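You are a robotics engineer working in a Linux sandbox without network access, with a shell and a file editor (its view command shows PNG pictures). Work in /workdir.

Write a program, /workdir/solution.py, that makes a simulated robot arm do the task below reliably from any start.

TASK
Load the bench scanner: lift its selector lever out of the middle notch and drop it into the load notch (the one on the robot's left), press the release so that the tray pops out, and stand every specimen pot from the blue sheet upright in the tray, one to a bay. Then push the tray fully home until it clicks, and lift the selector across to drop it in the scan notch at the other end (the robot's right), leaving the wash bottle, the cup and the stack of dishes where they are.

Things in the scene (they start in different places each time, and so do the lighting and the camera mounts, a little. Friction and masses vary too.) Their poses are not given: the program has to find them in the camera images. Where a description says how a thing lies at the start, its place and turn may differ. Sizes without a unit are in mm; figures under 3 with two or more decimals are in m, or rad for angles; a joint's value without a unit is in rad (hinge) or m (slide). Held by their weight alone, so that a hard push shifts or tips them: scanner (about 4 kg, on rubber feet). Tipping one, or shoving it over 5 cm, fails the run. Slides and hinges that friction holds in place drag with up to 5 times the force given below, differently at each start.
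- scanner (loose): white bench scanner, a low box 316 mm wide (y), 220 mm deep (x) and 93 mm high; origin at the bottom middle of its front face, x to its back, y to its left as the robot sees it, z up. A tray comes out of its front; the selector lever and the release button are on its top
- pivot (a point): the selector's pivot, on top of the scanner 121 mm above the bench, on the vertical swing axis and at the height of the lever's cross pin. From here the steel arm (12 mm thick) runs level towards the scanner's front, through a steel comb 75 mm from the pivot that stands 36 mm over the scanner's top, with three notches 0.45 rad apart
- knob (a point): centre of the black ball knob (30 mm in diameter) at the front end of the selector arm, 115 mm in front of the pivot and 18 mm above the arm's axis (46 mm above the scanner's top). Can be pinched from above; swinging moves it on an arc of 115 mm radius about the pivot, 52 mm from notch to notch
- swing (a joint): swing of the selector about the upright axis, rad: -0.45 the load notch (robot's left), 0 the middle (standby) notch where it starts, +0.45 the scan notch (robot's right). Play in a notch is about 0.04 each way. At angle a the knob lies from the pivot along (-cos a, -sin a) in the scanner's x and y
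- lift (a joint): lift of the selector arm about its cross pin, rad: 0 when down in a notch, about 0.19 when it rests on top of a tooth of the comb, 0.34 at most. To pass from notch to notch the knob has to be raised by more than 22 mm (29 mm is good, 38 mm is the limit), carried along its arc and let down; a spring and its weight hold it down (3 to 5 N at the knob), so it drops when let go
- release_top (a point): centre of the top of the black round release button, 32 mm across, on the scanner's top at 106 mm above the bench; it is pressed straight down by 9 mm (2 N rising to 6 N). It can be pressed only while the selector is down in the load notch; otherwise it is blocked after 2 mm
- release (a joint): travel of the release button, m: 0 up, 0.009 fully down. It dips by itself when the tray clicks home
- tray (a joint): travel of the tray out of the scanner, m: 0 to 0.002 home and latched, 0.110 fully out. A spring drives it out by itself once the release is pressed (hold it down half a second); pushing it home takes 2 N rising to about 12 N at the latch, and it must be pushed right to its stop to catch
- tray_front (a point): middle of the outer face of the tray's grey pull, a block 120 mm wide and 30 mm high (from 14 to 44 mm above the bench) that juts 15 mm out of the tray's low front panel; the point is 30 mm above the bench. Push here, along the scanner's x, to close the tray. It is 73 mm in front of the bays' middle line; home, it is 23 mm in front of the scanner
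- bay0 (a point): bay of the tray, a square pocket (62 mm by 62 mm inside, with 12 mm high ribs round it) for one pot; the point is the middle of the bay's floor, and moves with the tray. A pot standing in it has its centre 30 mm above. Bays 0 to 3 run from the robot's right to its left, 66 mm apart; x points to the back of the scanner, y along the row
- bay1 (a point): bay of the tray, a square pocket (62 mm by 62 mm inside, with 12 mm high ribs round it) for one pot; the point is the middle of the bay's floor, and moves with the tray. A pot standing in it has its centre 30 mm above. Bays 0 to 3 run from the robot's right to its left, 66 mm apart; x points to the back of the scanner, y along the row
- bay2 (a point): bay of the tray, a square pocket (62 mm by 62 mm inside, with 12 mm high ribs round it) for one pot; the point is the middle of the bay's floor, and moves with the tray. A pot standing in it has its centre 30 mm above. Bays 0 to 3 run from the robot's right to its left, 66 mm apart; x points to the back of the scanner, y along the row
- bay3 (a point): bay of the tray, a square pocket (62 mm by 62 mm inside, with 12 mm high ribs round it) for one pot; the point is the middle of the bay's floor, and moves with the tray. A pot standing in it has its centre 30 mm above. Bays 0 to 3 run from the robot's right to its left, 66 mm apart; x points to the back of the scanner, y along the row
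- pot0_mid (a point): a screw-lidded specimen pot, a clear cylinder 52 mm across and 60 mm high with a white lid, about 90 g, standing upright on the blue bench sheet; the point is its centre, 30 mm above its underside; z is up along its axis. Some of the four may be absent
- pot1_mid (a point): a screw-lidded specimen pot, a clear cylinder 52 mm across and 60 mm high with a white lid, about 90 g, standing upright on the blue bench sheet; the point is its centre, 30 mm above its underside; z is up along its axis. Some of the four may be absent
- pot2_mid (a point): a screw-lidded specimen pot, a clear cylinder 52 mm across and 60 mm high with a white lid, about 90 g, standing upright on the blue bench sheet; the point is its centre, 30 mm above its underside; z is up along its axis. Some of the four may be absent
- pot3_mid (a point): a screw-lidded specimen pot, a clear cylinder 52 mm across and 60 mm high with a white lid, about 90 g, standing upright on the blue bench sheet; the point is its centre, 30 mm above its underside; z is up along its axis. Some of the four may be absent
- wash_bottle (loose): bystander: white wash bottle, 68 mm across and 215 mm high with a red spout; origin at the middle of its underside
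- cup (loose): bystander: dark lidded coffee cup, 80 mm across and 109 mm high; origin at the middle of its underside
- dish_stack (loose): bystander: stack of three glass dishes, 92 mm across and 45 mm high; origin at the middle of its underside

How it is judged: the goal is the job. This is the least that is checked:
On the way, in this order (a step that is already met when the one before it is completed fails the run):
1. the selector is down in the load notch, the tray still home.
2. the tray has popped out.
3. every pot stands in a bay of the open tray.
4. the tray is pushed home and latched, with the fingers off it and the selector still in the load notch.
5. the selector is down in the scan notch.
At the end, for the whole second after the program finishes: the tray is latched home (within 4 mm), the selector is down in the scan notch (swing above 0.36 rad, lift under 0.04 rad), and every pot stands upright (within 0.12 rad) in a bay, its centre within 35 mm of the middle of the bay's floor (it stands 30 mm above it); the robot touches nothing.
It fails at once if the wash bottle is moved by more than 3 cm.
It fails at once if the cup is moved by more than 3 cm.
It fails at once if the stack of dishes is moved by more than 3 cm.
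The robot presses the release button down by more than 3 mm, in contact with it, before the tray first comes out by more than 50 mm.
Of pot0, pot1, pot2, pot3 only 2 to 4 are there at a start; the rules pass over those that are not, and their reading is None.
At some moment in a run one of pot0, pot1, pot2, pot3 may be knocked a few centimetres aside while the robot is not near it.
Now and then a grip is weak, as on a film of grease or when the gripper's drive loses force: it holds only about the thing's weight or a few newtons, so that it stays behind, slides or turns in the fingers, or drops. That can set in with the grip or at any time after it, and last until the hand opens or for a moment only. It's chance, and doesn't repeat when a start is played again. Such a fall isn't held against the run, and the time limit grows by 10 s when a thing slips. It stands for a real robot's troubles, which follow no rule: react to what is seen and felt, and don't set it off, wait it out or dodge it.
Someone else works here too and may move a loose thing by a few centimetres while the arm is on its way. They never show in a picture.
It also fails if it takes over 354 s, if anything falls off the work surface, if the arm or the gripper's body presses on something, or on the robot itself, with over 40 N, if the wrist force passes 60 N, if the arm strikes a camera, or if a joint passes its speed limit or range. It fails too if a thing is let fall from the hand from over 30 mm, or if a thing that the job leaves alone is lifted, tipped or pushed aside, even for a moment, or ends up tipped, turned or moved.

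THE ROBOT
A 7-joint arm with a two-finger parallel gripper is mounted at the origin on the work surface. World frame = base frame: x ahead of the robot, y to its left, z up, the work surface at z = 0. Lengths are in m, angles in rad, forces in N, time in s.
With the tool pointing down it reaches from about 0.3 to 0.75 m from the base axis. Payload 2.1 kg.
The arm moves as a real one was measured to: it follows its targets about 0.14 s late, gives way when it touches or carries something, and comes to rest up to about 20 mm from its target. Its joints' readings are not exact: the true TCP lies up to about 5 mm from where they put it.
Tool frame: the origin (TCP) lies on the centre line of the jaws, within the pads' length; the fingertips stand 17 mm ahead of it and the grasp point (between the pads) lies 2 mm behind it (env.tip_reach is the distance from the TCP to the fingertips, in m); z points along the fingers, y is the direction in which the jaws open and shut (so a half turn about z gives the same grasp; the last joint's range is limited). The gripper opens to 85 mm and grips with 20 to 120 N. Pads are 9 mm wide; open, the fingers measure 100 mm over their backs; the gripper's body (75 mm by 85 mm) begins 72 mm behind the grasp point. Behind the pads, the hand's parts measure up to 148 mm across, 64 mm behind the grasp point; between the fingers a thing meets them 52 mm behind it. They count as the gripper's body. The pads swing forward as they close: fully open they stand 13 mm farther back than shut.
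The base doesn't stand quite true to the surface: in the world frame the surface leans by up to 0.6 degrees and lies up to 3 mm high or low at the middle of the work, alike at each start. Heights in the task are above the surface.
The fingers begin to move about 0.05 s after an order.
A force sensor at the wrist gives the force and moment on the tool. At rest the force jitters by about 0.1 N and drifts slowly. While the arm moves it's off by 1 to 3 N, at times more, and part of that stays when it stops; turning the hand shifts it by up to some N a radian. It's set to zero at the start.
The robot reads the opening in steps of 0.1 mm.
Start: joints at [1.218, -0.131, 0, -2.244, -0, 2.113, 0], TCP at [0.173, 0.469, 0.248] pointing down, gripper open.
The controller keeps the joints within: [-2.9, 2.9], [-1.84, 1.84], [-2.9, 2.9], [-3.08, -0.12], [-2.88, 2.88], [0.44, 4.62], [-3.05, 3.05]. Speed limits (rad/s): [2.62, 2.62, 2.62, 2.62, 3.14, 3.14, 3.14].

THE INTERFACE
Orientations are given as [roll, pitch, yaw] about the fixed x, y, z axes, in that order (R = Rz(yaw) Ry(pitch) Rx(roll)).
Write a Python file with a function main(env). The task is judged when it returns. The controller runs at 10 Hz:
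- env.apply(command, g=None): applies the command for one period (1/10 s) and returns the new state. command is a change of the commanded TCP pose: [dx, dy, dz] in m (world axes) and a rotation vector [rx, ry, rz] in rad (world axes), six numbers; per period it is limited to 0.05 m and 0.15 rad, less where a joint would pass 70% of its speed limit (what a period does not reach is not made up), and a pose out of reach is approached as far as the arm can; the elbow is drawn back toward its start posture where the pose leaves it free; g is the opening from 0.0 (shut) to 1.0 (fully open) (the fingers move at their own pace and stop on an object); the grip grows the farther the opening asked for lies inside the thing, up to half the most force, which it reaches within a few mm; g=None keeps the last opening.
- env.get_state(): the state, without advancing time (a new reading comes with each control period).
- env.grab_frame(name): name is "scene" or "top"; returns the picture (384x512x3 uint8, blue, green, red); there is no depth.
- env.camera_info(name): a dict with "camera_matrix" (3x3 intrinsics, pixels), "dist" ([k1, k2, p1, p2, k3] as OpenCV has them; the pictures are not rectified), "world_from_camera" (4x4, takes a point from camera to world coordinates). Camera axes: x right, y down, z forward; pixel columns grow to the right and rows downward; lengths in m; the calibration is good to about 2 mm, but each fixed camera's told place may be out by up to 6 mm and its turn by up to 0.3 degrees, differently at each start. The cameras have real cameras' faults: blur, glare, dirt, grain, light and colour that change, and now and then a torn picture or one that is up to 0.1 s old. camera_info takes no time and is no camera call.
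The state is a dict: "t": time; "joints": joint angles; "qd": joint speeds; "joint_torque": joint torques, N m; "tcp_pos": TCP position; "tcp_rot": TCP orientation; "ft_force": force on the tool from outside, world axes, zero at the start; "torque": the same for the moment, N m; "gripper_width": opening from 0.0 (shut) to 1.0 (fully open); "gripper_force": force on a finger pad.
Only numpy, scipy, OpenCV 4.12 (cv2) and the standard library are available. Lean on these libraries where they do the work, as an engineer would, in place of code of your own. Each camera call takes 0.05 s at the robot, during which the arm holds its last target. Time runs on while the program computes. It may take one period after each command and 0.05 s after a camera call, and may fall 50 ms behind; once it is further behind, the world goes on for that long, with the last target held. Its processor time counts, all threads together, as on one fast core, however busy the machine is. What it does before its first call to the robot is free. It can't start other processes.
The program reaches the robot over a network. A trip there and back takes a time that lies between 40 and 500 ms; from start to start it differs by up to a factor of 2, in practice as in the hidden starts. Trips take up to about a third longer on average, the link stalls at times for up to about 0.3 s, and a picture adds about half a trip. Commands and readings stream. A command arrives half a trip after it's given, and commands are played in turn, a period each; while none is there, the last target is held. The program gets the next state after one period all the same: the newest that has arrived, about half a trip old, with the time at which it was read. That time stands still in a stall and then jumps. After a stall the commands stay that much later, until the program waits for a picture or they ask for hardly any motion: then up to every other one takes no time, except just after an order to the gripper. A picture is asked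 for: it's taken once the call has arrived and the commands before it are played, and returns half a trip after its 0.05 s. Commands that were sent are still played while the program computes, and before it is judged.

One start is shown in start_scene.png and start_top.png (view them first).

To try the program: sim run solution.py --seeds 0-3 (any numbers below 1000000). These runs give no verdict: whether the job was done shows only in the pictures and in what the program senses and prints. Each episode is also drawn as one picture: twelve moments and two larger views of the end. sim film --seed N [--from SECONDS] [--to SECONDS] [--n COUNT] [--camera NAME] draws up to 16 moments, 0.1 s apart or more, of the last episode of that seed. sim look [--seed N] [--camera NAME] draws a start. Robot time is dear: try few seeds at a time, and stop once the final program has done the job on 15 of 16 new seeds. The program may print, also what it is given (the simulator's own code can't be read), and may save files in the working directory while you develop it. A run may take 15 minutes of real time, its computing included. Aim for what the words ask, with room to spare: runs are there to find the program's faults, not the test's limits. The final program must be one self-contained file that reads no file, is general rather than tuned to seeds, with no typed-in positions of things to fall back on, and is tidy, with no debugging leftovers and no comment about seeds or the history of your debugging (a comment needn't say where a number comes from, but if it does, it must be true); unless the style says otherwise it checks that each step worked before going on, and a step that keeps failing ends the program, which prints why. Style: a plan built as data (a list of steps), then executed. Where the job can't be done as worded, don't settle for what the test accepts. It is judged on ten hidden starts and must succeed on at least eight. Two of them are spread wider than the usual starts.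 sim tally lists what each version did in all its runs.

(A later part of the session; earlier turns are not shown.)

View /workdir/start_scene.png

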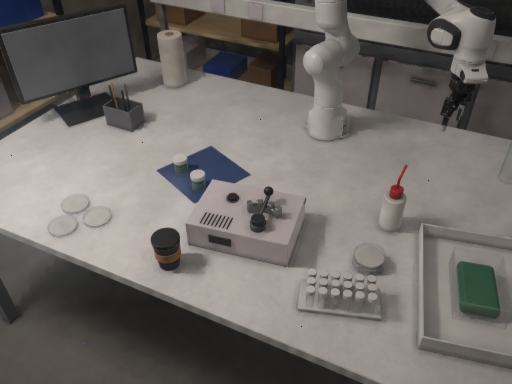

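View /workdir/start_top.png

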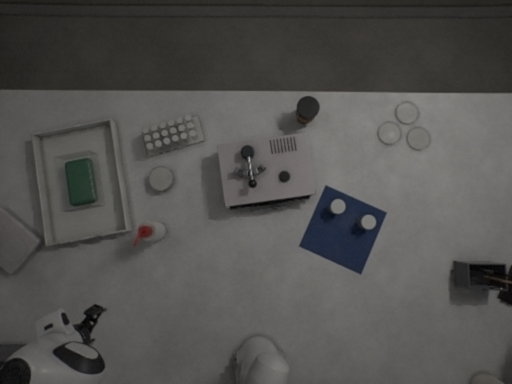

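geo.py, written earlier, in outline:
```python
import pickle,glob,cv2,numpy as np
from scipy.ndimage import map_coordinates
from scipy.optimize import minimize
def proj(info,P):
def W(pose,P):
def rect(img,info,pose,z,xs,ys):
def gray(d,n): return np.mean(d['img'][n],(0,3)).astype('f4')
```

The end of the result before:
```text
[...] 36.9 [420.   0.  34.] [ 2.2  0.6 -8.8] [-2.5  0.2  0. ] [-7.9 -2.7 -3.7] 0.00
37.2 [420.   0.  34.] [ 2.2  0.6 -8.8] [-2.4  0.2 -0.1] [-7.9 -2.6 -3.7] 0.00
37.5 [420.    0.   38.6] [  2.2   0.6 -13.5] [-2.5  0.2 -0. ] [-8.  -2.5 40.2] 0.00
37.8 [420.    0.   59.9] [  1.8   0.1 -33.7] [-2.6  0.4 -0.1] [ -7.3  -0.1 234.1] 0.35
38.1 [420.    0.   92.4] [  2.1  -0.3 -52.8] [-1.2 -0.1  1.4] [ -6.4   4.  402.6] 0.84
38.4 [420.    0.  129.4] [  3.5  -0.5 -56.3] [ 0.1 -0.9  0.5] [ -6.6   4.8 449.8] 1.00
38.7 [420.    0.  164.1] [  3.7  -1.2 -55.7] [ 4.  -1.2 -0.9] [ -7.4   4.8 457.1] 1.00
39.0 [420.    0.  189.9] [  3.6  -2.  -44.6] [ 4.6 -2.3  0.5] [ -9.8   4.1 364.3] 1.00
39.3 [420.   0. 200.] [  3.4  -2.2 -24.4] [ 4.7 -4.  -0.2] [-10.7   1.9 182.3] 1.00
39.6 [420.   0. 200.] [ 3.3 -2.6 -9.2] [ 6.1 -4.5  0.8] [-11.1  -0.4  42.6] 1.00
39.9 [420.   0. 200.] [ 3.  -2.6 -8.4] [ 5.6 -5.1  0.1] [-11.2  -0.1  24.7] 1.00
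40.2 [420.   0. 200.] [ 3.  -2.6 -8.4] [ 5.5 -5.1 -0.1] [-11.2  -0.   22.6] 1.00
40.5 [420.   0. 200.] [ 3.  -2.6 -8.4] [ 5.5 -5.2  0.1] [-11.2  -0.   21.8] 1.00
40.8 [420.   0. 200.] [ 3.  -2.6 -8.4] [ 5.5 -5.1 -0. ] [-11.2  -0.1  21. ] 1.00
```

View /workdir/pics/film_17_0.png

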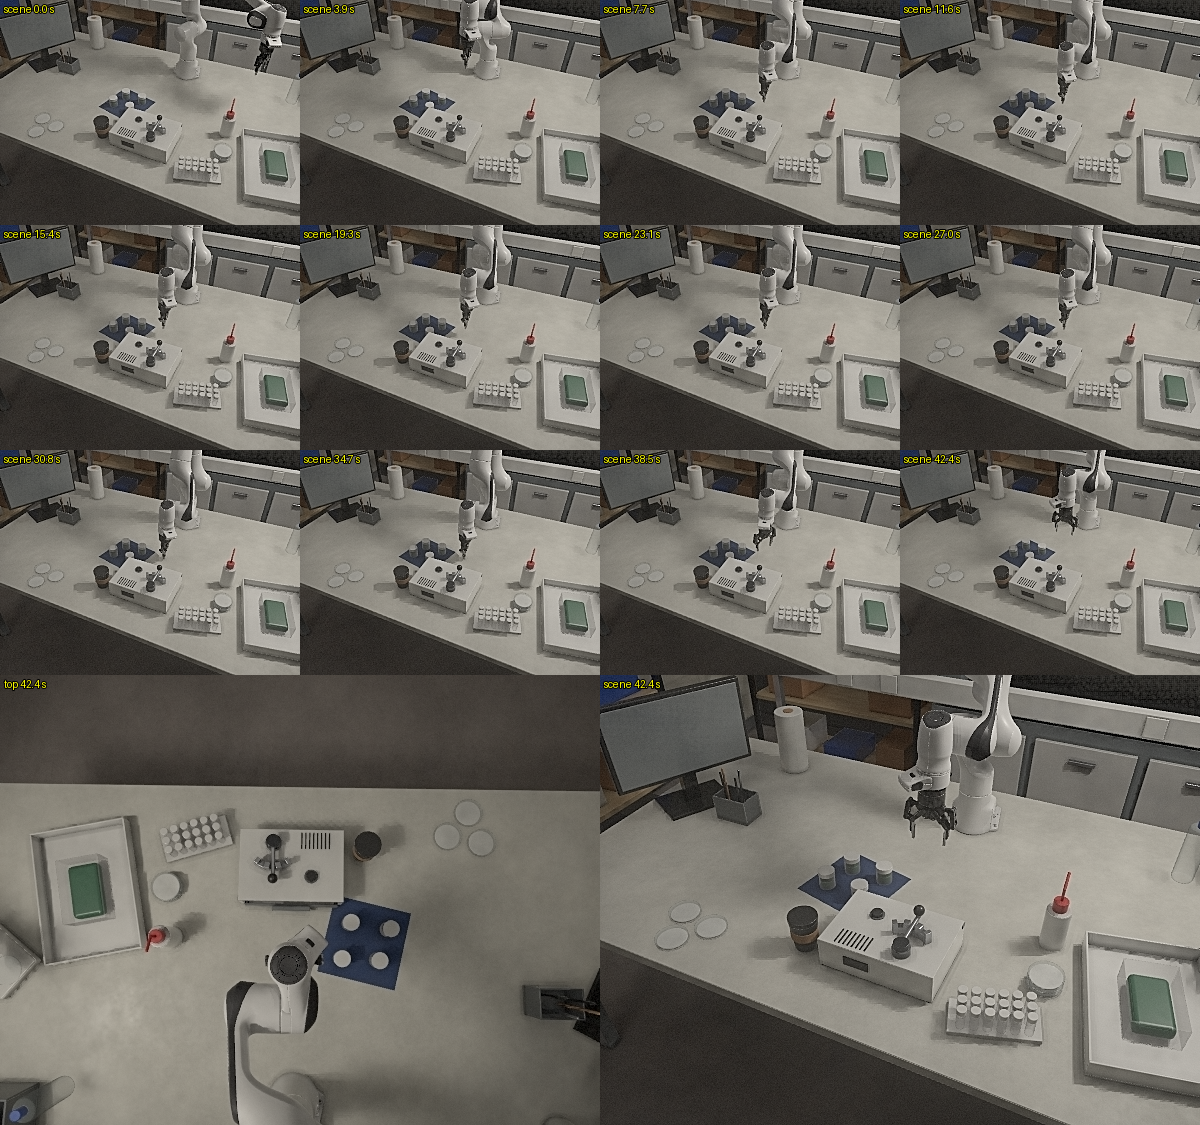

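```bash
cd /workdir; cat > e2.py <<'E'
import numpy as np, os
from scipy.spatial.transform import Rotation as R
def main(env):
    s=env.get_state(); p=np.array(s['tcp_pos']); r=R.from_euler('xyz',s['tcp_rot']); L=[]
    def step(P,Rr,g=None):
        nonlocal p,r
        s=env.apply([*(P-p),*(Rr*r.inv()).as_rotvec()],g); p=np.array(P);r=Rr
        L.append([s['t'],*p,*s['tcp_pos'],*s['ft_force'],*(R.from_euler('xyz',s['tcp_rot'])*r.inv()).as_rotvec(),*s['joints'],*s['qd'],*s['joint_torque'],*s['tcp_rot']]);return s
    def go(P,yaw,T,hold,g=None):
        p0,r0=p.copy(),r;d=(R.from_euler('xyz',[np.pi,0,yaw])*r0.inv()).as_rotvec()
        for i in range(1,T+1):
            u=i/T;u=u*u*(3-2*u);step(p0+(np.array(P)-p0)*u,R.from_rotvec(d*u)*r0,g)
        for i in range(hold): step(p,r)
    go([.2,.45,.32],1.218,8,0); rng=np.random.default_rng(1)
    for c,yaw in(([.42,.05,.25],1.57),([.65,.1,.25],0),([.5,-.3,.2],-1.2),([.4,-.1,.16],-1.57)):
        go(c,yaw,25,12,0)
        for k in range(6):
            d=rng.normal(size=3);d*=.04/np.linalg.norm(d)
            go(c+d,yaw+rng.normal()*.1,12,11)
    np.save('e2_%d.npy'%os.getpid(),L)
E
sim run e2.py --seeds 1-2
cat > idf.py <<'E'
import numpy as np,glob
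from scipy.spatial.transform import Rotation as R
np.set_printoptions(precision=2,suppress=True,linewidth=200)
DH=[(0,.333,0),(0,0,-1),(0,.316,1),(.0825,0,1),(-.0825,.384,-1),(0,0,1),(.088,0,1)]
def fk(q):
    T=np.eye(4);Z=[];O=[]
    for (a,d,al),t in zip(DH,q):
        ca,sa=np.cos(al*np.pi/2),np.sin(al*np.pi/2);c,s=np.cos(t),np.sin(t)
        T=T@np.array([[c,-s,0,a],[s*ca,c*ca,-sa,-d*sa],[s*sa,c*sa,ca,d*ca],[0,0,0,1]]);Z.append(T[:3,2]);O.append(T[:3,3])
    return T,np.array(Z),np.array(O)
for f in glob.glob('e2_*.npy'):
    L=np.load(f);print(f)
    for l in L[::200]:
        T,Z,O=fk(l[13:20]);print(T[:3,:3].T@(l[4:7]-T[:3,3])*1e3)
    idx=[i for i in range(1,len(L)-1) if (L[i,1:4]==L[i-8,1:4]).all() and (L[i+1,1:4]!=L[i,1:4]).any()]
    A=[];b=[];prev=0
    for i in idx:
        l=L[i];T,Z,O=fk(l[13:20]);J=np.vstack([np.cross(Z,l[4:7]-O).T,Z.T]);e=np.r_[l[4:7]-l[1:4],l[10:13]]
        dq=l[13:20]-L[i-14,13:20]
        print(e[:3]*1e3,np.linalg.pinv(J)@e*1e3,dq*1e3,l[13:20][[0,2,4]])
        s=np.tanh(dq/.003);w=np.r_[1,1,1,.2,.2,.2]
        A.append(np.hstack([-J*s,J])*w[:,None]);b.append(e*w)
    A=np.vstack(A);b=np.hstack(b);x=np.linalg.lstsq(A,b,rcond=1e-2)[0];print(x*1e3,(A@x-b).reshape(-1,6).std(0)*1e3)
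E
python3 idf.py
```

```text
seed 1: ran (72.28 s)
  peaks (forces smoothed over 0.04 s; joint_speed as a share of its limit): {'wrist_N': 0.85, 'joint_speed': 0.33}; upsets: ['pot1 knocked at 38.7 s']
seed 2: ran (72.27 s)
  peaks (forces smoothed over 0.04 s; joint_speed as a share of its limit): {'wrist_N': 1.69, 'joint_speed': 0.33}; upsets: ['pot3 knocked at 51.5 s']
seed 1 drawn, picture: /workdir/pics/film_19_1.png
seed 2 drawn, picture: /workdir/pics/film_19_2.png
2 run
e2_8659.npy
[ -0.    -0.   281.43]
[  0.    -0.   281.43]
[ -0.    -0.   281.43]
[ -0.    -0.   281.43]
[-6.04 -1.96 -0.91] [ -6.15 -17.     7.91 -16.74 -12.8   -4.31  13.96] [-265.07   74.15   74.02    7.86   31.46   65.55 -286.88] [ 0.5  -0.36 -0.17]
[-1.55 -3.25 -2.83] [ -2.04 -14.81   0.26 -24.52 -14.39  22.97 -10.29] [-75.05  50.17 118.94  55.93  52.1   -0.    98.88] [ 0.32 -0.12 -0.06]
[-5.23 -3.26 -1.62] [ -3.8   -9.43   5.9  -12.27 -17.9   -5.24  17.62] [ -41.97   63.71    5.61   -0.      5.73   57.6  -164.72] [ 0.25 -0.1  -0.05]
[ 2.65 -2.63 -7.16] [ -2.57  11.12   2.67  -9.48 -16.41  25.01   3.44] [-14.16   0.    26.28  30.96   9.25 -27.23   0.  ] [ 0.21 -0.04 -0.03]
[ 3.08  0.85 -3.88] [ -0.84  35.41   6.81  24.72  -5.08 -13.04  14.34] [ -39.83 -154.39    0.   -181.49    0.     13.8   -38.91] [ 0.16 -0.04 -0.03]
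[-5.87 -3.32 -1.79] [ -0.89 -12.48  -1.02 -15.26 -12.61  -3.03 -16.85] [-25.4   84.32   4.97  34.1    3.65  51.22  21.84] [ 0.12 -0.03 -0.03]
[ 5.07 -4.61 -8.12] [ -7.06  21.29   3.17  -2.49 -15.67  23.51  13.49] [  -0.    -52.47    7.4    99.31   -0.   -150.88  -78.13] [ 0.12 -0.02 -0.02]
[-1.76 -2.07 -3.8 ] [ -5.25 -10.98   1.47 -27.92   2.62  25.02 -22.44] [ 42.79 173.   -32.57 222.52  -0.   -54.27 349.05] [ 0.12  0.03 -0.01]
[ 5.1  -0.5  -5.61] [  0.43  31.9    0.79  33.96  -8.58 -17.11 -15.74] [ -0.   -67.45 -17.14 -96.8   -0.    12.63   9.23] [ 0.12  0.   -0.01]
[-1.44 -5.46 -3.8 ] [ -3.7  -13.62  -1.54 -31.4   -7.48  25.54 -19.85] [  23.43   64.23   -0.    173.17    0.   -104.61   68.79] [ 0.15  0.   -0.01]
[-0.77 -1.83 -0.6 ] [ -1.18   6.31  -2.22  10.15   2.63 -14.7    9.48] [ 20.09   6.25  16.27 -35.47  -0.    32.82 -76.8 ] [ 0.18  0.03 -0.01]
[ 5.4  -0.89 -5.77] [  5.89  33.19  -3.1   36.46 -14.41 -17.75  16.65] [-55.78 -22.4  -26.69 -51.56   0.    27.43 -44.47] [ 0.12 -0.02 -0.01]
[ 5.87 -4.68 -5.74] [ -2.8   32.85  -2.1   34.84 -10.47 -17.18 -18.43] [ 13.21 -52.64  12.92 -86.78  -0.    33.41 103.61] [ 0.13 -0.01 -0.01]
[-0.22 -3.93 -4.65] [ -4.29  -6.39  -0.93 -22.98  -2.64  24.42 -19.99] [34.43 -0.02 15.65 26.41 -0.   -5.45 20.48] [ 0.18  0.02 -0.01]
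[-6.58  2.8  -2.07] [  2.21 -11.13   0.48 -18.35 -14.34  -1.86 -10.76] [-169.86   34.68   31.68   13.12   17.8    25.6    82.31] [-0.34 -0.21  0.03]
[-0.06  2.91 -4.76] [ -1.77  -3.75   2.89 -19.94  11.28  23.57 -20.57] [-11.3   -0.    67.57  19.54  -0.    -3.8  126.37] [-0.39 -0.08  0.03]
[-0.15  5.49 -3.3 ] [  1.92 -12.08   2.33 -27.67  11.18  24.3   11.4 ] [-59.36  48.13   5.57 101.91  -0.   -54.05 -11.38] [-0.48 -0.06  0.03]
[ 1.19  4.65 -0.78] [  0.86   5.53   2.68   8.65  13.59 -15.09  12.27] [ -1.59  50.82  21.56 -64.51  -4.33 106.59 -40.91] [-0.49 -0.03  0.02]
[ 5.71  0.68 -6.67] [ -3.59  32.98   5.25  32.37  14.15 -16.37 -20.41] [ -0.87 -30.58  -0.   -60.26   0.    27.9   44.07] [-0.5  -0.02  0.02]
[ 1.65  4.91 -3.83] [  1.06  -5.82   2.68 -20.57  14.68  22.95  11.45] [ -35.56   -0.08    0.9   115.03   -0.34 -108.92 -151.91] [-0.55 -0.02  0.02]
[ 4.88  0.11 -5.44] [ -2.91  30.78   0.8   28.96  19.94 -16.67 -25.11] [   0.   -129.19    7.81 -149.77    0.      5.67   73.92] [-0.55 -0.01  0.02]
[ 2.52 -3.38 -5.89] [ -3.77  39.3    0.35  28.33 -17.37 -14.11  -9.75] [ 65.45 -44.46  -1.09 -75.39   4.7   33.37 113.53] [-0.36  0.12  0.03]
[ 6.57 -1.59 -6.31] [-4.84 41.08  6.49 20.18 -7.05 13.41 18.78] [  64.3  -103.28  -23.14  -79.78   -0.     -7.75   -5.43] [-0.26  0.07  0.03]
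[-3.95  8.71 -1.41] [  9.1  -11.17   0.87 -13.33  21.48  -6.47  -0.43] [-57.48  88.71 -49.02  62.83 -12.77  24.3   -0.  ] [-0.31 -0.02  0.01]
[-7.   -0.61 -0.58] [ -0.82 -12.17  -4.74 -12.96   1.03  -8.17 -20.53] [ 31.92  90.68  52.28  13.5    0.    73.28 132.71] [-0.28  0.05  0.01]
[-0.79  1.31 -4.9 ] [  0.16   4.74   2.04 -12.1    2.84  22.26  14.36] [ 36.03  -0.    -2.59  26.81  -0.   -19.8  -41.61] [-0.23  0.05  0.01]
[ 3.06  1.21 -8.57] [ 0.19 24.65  2.23 -0.16  5.55 23.16 14.3 ] [   2.05 -103.29  -12.44   16.5     0.   -116.18  -27.7 ] [-0.22  0.02  0.01]
[ 3.59  6.06  0.77  6.57 15.25  8.72 14.07 -6.33  8.17  6.81  0.64 -0.5   4.76 -0.58] [3.21 2.19 1.88 1.56 1.61 0.85]
e2_8658.npy
[  0.    -0.   281.43]
[  0.    -0.   281.43]
[ -0.    -0.   281.43]
[ -0.    -0.   281.43]
[-6.01 -2.   -0.94] [ -6.06 -16.75   7.87 -16.59 -12.88  -4.36  14.02] [-253.12   75.45   98.31    8.17   39.47   59.06 -244.8 ] [ 0.49 -0.35 -0.17]
[-1.56 -3.22 -2.82] [ -2.15 -14.82   0.56 -24.51 -14.5   22.91  -9.1 ] [-73.59  45.13 111.72  49.72  47.25  -0.    88.48] [ 0.32 -0.12 -0.06]
[-5.24 -3.19 -1.58] [ -3.72  -9.5    6.   -12.27 -17.91  -5.26  17.74] [ -42.64   59.76    8.61   -0.      6.57   54.21 -154.05] [ 0.24 -0.09 -0.05]
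[ 2.65 -2.62 -7.15] [ -2.58  11.1    2.71  -9.48 -16.43  25.     3.61] [-14.03  -0.    24.49  27.98   8.45 -27.23  -0.  ] [ 0.21 -0.04 -0.03]
[ 3.1   0.69 -3.88] [ -1.    35.4    6.57  24.71  -5.2  -13.03  14.01] [ -33.26 -132.55    0.   -151.07    0.     13.81  -33.4 ] [ 0.16 -0.04 -0.03]
[-5.87 -3.32 -1.79] [ -0.92 -12.5   -0.98 -15.26 -12.62  -3.04 -16.67] [-22.83  80.44   5.61  34.1    3.87  44.27  21.84] [ 0.12 -0.03 -0.03]
[ 4.88 -4.62 -7.8 ] [ -7.06  19.98   3.19  -2.97 -15.67  23.22  13.44] [  -0.    -51.31    6.44   84.6     0.   -132.48  -69.9 ] [ 0.12 -0.02 -0.02]
[-1.74 -2.22 -3.8 ] [ -5.03 -10.99   1.3  -27.93   1.78  25.03 -22.11] [ 36.23 119.78 -31.96 158.    -0.   -42.12 230.36] [ 0.12  0.03 -0.01]
[ 5.1  -0.61 -5.59] [  0.56  31.81   0.7   33.87  -9.17 -17.09 -15.59] [ -0.   -66.69 -16.3  -94.7   -0.    12.64   8.86] [ 0.12  0.   -0.01]
[-1.36 -5.54 -3.83] [ -3.54 -13.39  -1.63 -31.16  -8.07  25.51 -19.69] [ 20.67  64.43   0.   161.24  -0.   -94.9   60.62] [ 0.15  0.   -0.01]
[-0.77 -1.89 -0.62] [ -0.98   6.31  -2.29  10.09   2.03 -14.64   9.61] [ 18.42   4.44  14.27 -35.04   0.    32.91 -70.76] [ 0.18  0.03 -0.01]
[ 5.4  -0.99 -5.77] [  6.04  33.19  -3.2   36.45 -14.99 -17.75  16.79] [-50.91 -22.41 -22.94 -48.17  -0.    24.52 -39.68] [ 0.12 -0.02 -0.01]
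[ 5.88 -4.79 -5.75] [ -2.67  32.85  -2.19  34.82 -11.09 -17.15 -18.25] [ 13.31 -44.06   8.88 -72.02   0.    27.43  87.54] [ 0.13 -0.01 -0.01]
[-0.2  -4.03 -4.65] [ -4.17  -6.39  -1.02 -22.99  -3.24  24.43 -19.81] [31.02 -0.   13.49 25.16 -0.   -5.46 17.96] [ 0.18  0.02 -0.01]
[-6.35  3.   -2.17] [  1.77 -10.63   0.67 -17.96 -11.92  -1.95 -11.7 ] [-162.2    33.68   52.24   13.98   15.02   21.92   63.21] [-0.35 -0.2   0.03]
[ 0.03  3.07 -4.81] [ -1.79  -3.62   3.01 -19.89  11.95  23.55 -20.72] [-15.54  -0.    56.23  14.91  -0.    -3.8   92.93] [-0.4  -0.08  0.03]
[-0.17  5.47 -3.31] [  1.74 -12.06   2.33 -27.67  11.61  24.3   11.05] [-49.72  43.2    8.02  84.74   0.   -42.86 -11.39] [-0.48 -0.06  0.03]
[ 1.19  4.67 -0.78] [  0.86   5.52   2.71   8.65  13.6  -15.09  12.15] [ -1.34  37.03  16.91 -57.83  -3.73  91.68 -32.3 ] [-0.49 -0.03  0.02]
[ 5.7   0.66 -6.67] [ -3.62  32.97   5.23  32.36  14.18 -16.37 -20.43] [ -0.92 -30.58  -0.   -60.38  -0.    28.    44.13] [-0.5  -0.02  0.02]
[ 1.65  4.91 -3.82] [  1.07  -5.82   2.68 -20.57  14.67  22.95  11.46] [ -33.79   -0.      0.91  110.24   -0.35 -104.5  -144.93] [-0.55 -0.02  0.02]
[ 4.87  0.11 -5.45] [ -2.91  30.77   0.8   28.96  19.93 -16.67 -25.11] [   0.   -126.77    7.67 -146.57   -0.      5.67   72.01] [-0.55 -0.01  0.02]
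[ 2.55 -3.28 -5.87] [ -3.56  39.26   0.13  28.34 -16.43 -14.14 -10.16] [ 66.35 -42.42  -4.87 -71.87   4.71  31.84 108.77] [-0.36  0.11  0.03]
[ 6.59 -1.53 -6.31] [-4.67 41.06  6.33 20.17 -6.64 13.4  18.48] [ 58.14 -91.25 -23.19 -69.83   0.    -7.75  -5.43] [-0.26  0.07  0.03]
[-3.96  8.67 -1.41] [  9.03 -11.18   0.81 -13.34  21.45  -6.48  -0.41] [-53.87  88.37 -39.7   62.35 -11.76  23.96  -0.  ] [-0.31 -0.02  0.01]
[-6.96 -0.42 -0.58] [ -0.59 -12.17  -4.48 -12.97   1.1   -8.18 -20.19] [ 32.37  81.5   42.82  13.51   0.    64.08 118.35] [-0.28  0.05  0.01]
[-0.79  1.33 -4.9 ] [  0.19   4.73   2.   -12.11   3.03  22.25  14.22] [ 32.24  -0.    -3.41  24.35   0.   -19.8  -41.24] [-0.22  0.05  0.01]
[ 3.06  1.2  -8.57] [ 0.19 24.65  2.23 -0.16  5.55 23.16 14.28] [   1.95  -93.93  -10.76   12.21    0.   -101.26  -23.91] [-0.22  0.02  0.01]
[ 3.63  6.1   0.68  6.61 15.02  8.73 14.   -6.21  8.2   6.69  0.73 -0.62  4.67 -0.42] [3.18 2.22 1.86 1.59 1.61 0.89]
```

```bash
cd /workdir; cat > idf2.py <<'E'
exec(open('idf.py').read().split('for f in')[0])
from scipy.optimize import least_squares
L=np.load('e2_8658.npy')
idx=[i for i in range(1,len(L)-1) if (L[i,1:4]==L[i-8,1:4]).all() and (L[i+1,1:4]!=L[i,1:4]).any()]
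S=[]
for i in idx:
    l=L[i];T,Z,O=fk(l[13:20]);J=np.vstack([np.cross(Z,l[4:7]-O).T,Z.T]);e=np.r_[l[4:7]-l[1:4],l[10:13]]
    s=np.zeros(7)
    for j in range(7):
        for k in range(i,i-20,-1):
            if abs(l[13+j]-L[k,13+j])>.002: s[j]=np.sign(l[13+j]-L[k,13+j]);break
    S.append((J,Z,O,l,e,s))
def tau(x,J,Z,O,l,e):
    p=l[4:7]-Z[6]*x[9];Jf=np.vstack([np.cross(Z,p-O).T,Z.T])
    K=np.diag(x[:7])+Jf.T@np.diag([x[7]]*3+[x[8]]*3)@Jf
    return K,-K@np.linalg.pinv(J)@e
x0=np.r_[40,30,50,25,35,25,10,750,15,.1744]
for J,Z,O,l,e,s in S: print(tau(x0,J,Z,O,l,e)[1],s)
def res(x):
    r=[]
    for J,Z,O,l,e,s in S:
        K,t=tau(x,J,Z,O,l,e);n=np.linalg.svd(J)[2][-1];m=abs(s)
        d=(t-x[10:17]*s-x[17:24])*m;v=K@n*m;d-=v*(v@d)/(v@v+1e-2);r.append(d)
    return np.r_[np.ravel(r),(x[:10]/x0-1)*.1,(x[7]-750)]
r=least_squares(res,np.r_[x0,np.ones(7),np.zeros(7)],loss='soft_l1',f_scale=.1);print(r.x[:10],r.x[10:17],r.x[17:],res(r.x)[:-11].reshape(-1,7).std(0))
E
python3 idf2.py
```

```text
[ 0.19  0.5  -0.51  1.8   0.49  0.68 -0.2 ] [-1.  1.  1.  1.  1.  1. -1.]
[ 0.21  0.05  0.08  2.17  0.8  -0.22  0.33] [-1.  1.  1.  1.  1.  0.  1.]
[ 0.11 -0.17 -0.39  1.81  0.76  0.71 -0.26] [-1.  1.  1.  0.  1.  1. -1.]
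[ 0.18 -2.83 -0.08  2.39  0.82 -0.32  0.05] [-1.  0.  1.  1.  1. -1.  0.]
[-0.41 -2.97 -0.8  -0.31  0.18  0.34 -0.24] [-1. -1.  0. -1.  0.  1. -1.]
[ 0.07 -0.08  0.05  2.13  0.78  0.7   0.51] [-1.  1.  1.  1.  1.  1.  1.]
[ 1.2  -3.5   0.71  2.17  0.79 -0.41 -0.29] [ 0. -1.  1.  1.  0. -1. -1.]
[ 1.04 -1.2   0.68  2.41  0.13 -0.22  0.49] [ 1.  1. -1.  1.  0. -1.  1.]
[-0.42 -4.32 -0.38  0.22  0.55  0.4   0.47] [ 0. -1. -1. -1.  0.  1.  1.]
[ 1.78 -1.05  1.56  2.44  0.69 -0.21  0.46] [ 1.  1.  0.  1.  0. -1.  1.]
[ 1.19 -0.73  1.15  0.04 -0.06  0.51 -0.3 ] [ 1.  1.  1. -1.  0.  1. -1.]
[-0.71 -4.58 -0.21  0.29  0.63  0.41 -0.29] [-1. -1. -1. -1.  0.  1. -1.]
[ 1.53 -4.45  1.46  0.21  0.81  0.4   0.46] [ 1. -1.  1. -1.  0.  1.  1.]
[ 1.51 -1.74  1.31  2.44  0.41 -0.23  0.44] [ 1.  0.  1.  1.  0. -1.  1.]
[-0.66 -0.63 -0.62  2.36  0.67  0.76  0.42] [-1.  1.  1.  1.  1.  1.  1.]
[-0.57 -1.79 -0.82  2.53 -0.45 -0.16  0.43] [-1.  0.  1.  1.  0. -1.  1.]
[-1.1  -0.81 -1.15  2.48 -0.74 -0.15 -0.31] [-1.  1.  1.  1.  0. -1. -1.]
[-0.97 -0.72 -1.08  0.07 -0.83  0.55 -0.37] [-1.  1.  1. -1. -1.  1. -1.]
[-0.66 -4.18 -1.1  -0.02 -0.53  0.49  0.4 ] [-1. -1.  0. -1.  0.  1.  1.]
[-1.07 -1.36 -1.16  2.2  -0.89 -0.22 -0.35] [-1. -1.  0.  1.  0. -1. -1.]
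[ 0.03 -3.85 -0.15  0.08 -0.8   0.46  0.44] [ 0. -1.  1. -1.  0.  1.  1.]
[ 0.27 -3.39  0.05 -0.39  0.87  0.48  0.39] [ 1. -1. -1. -1.  1.  1.  1.]
[ 0.2  -3.19 -0.37 -0.36  0.15 -0.46 -0.36] [ 1. -1. -1. -1.  0. -1. -1.]
[-1.61 -0.25 -1.18  2.17 -1.    0.81 -0.07] [-1.  1. -1.  1. -1.  1.  0.]
[ 0.49 -0.09  0.68  2.02  0.12  0.79  0.42] [1. 1. 1. 1. 0. 1. 1.]
[-0.08 -1.69 -0.17  2.2  -0.29 -0.15 -0.36] [ 1.  0. -1.  1.  0. -1. -1.]
[-0.12 -3.57 -0.23  2.1  -0.41 -0.23 -0.38] [ 1. -1. -1.  1.  0. -1. -1.]
[  0.53 -54.22  57.87  29.85   0.27   3.58   0.14 750.    23.27   0.22] [ 0.6   0.49 38.56  1.07  0.39  0.14  0.33] [  0.25  -1.52 -37.04   1.18  -0.03   0.33   0.07] [0.28 0.36 0.   0.24 0.06 0.08 0.08]
```

View /workdir/pics/film_19_1.png

```bash
cd /workdir; cat > geo2.py <<'E'
from geo import *
poses=np.load('poses0.npy')
# scene camera: align on the top plane, then average views of the top and of the back wall
xs=np.arange(0.0,.225,.002);ys=np.arange(-.16,0,.002)
Tm=np.mean([ (lambda a:a/np.median(a))(rect(gray(d,'top'),d['info']['top'],p,.093,xs,ys)) for d,p in zip(D,poses)],0)
m=np.zeros_like(Tm,bool);m[72:108,15:72]=1
A=[];B=[]
for d,p in zip(D,poses):
    g=gray(d,'scene');info=d['info']['scene']
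    f=lambda o:-np.corrcoef(rect(g,info,p+[o[0],o[1],0],.093,xs,ys)[m],Tm[m])[0,1]
    o=min(([a,b] for a in np.arange(-.024,.025,.002) for b in np.arange(-.024,.025,.002)),key=f)
    r=minimize(f,o,method='Nelder-Mead',options=dict(initial_simplex=np.array(o)+[[0,0],[.001,0],[0,.001]]));print(r.x*1e3,r.fun)
    q=p+[*r.x,0]
    a=rect(g,info,q,.093,np.arange(.25,-.1,-.0005),np.arange(.2,-.2,-.0005));A.append(a/np.median(a))
    Z,Y=np.meshgrid(np.arange(.3,-.05,-.0005),np.arange(.2,-.2,-.0005),indexing='ij');uv=proj(info,W(q,np.stack([0*Z+.22,Y,Z],-1))).astype('f4')
    B.append(cv2.remap(g,uv[...,0],uv[...,1],cv2.INTER_CUBIC)/np.median(a))
cv2.imwrite('z.png',np.clip(np.hstack([np.mean(A,0),np.mean(B,0)])*200,0,255).astype('u1'))
E
python3 geo2.py
```

View /workdir/z.png

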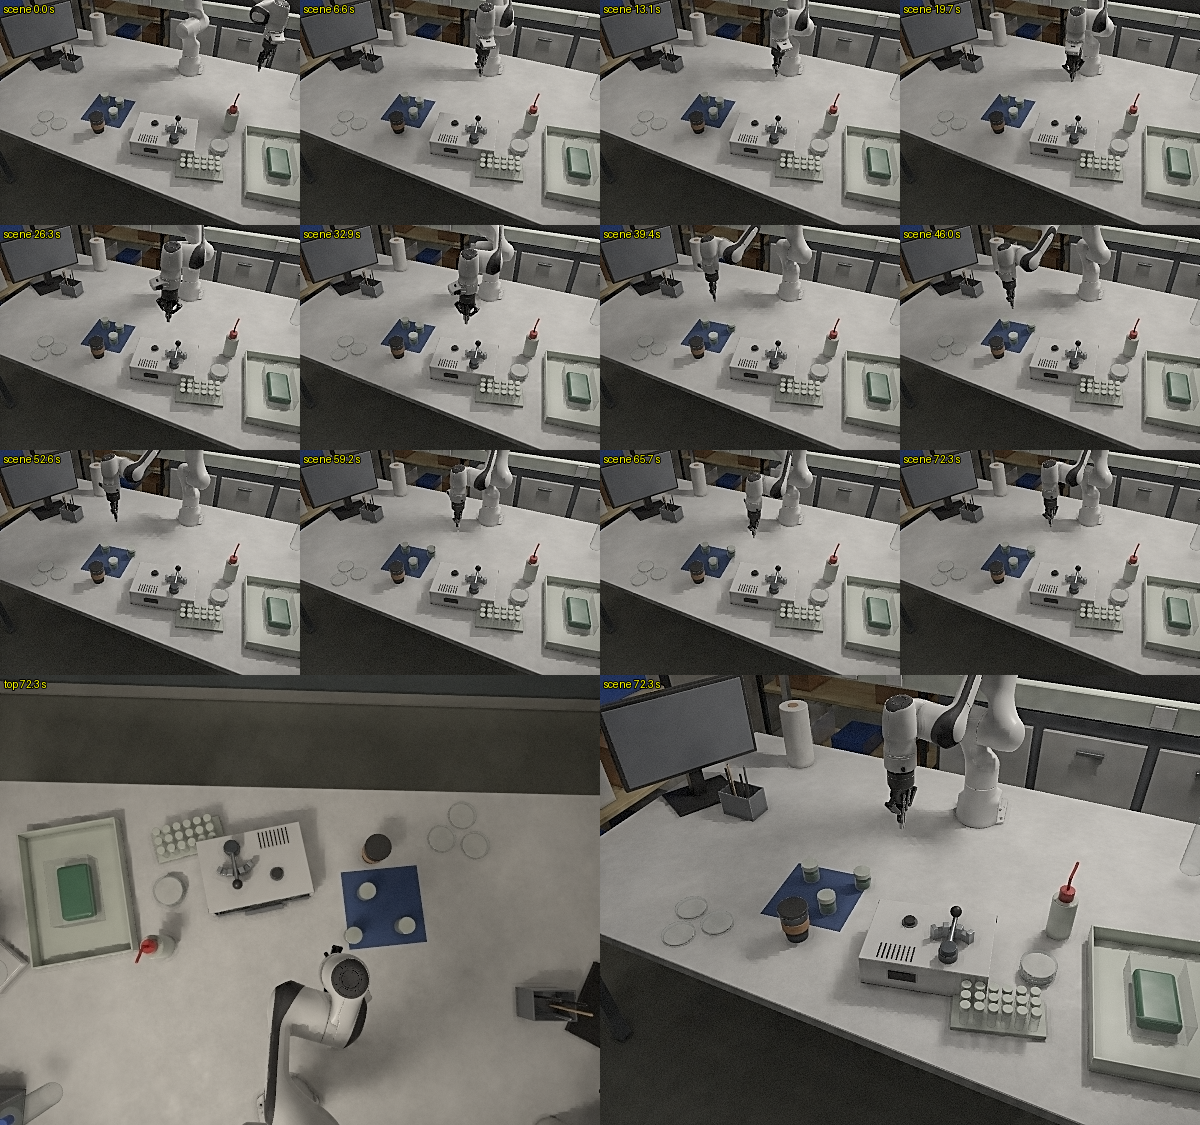

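```text
[-3.91183472  1.33123779] -0.9659859678132319
[13.59323561 -3.06586212] -0.9532669717053036
[ 1.76165771 -5.57937622] -0.9651169823315422
[6.72851563 3.58984375] -0.9732987207531942
[ 1.56826782 -4.77484131] -0.9671475281021932
[-3.44773865  5.08309937] -0.9811082908145509
[ 4.04231095 -2.78765059] -0.9410563068371973
[-5.27811241  1.38136673] -0.9469975638755441
[-6.49520183  5.26136351] -0.9687614799661838
[6.48291016 2.02636719] -0.941942120185875
[7.0255127  6.39331055] -0.9684664377026513
[ 3.43505859 -5.98730469] -0.9179601300457042
[ 6.78662109 -4.90527344] -0.9745479591546085
[-7.63406372 -3.40582275] -0.9692593678709435
[4.23690796 1.94366455] -0.9554796115762361
[5.11248779 7.22454834] -0.9747733986918952
```

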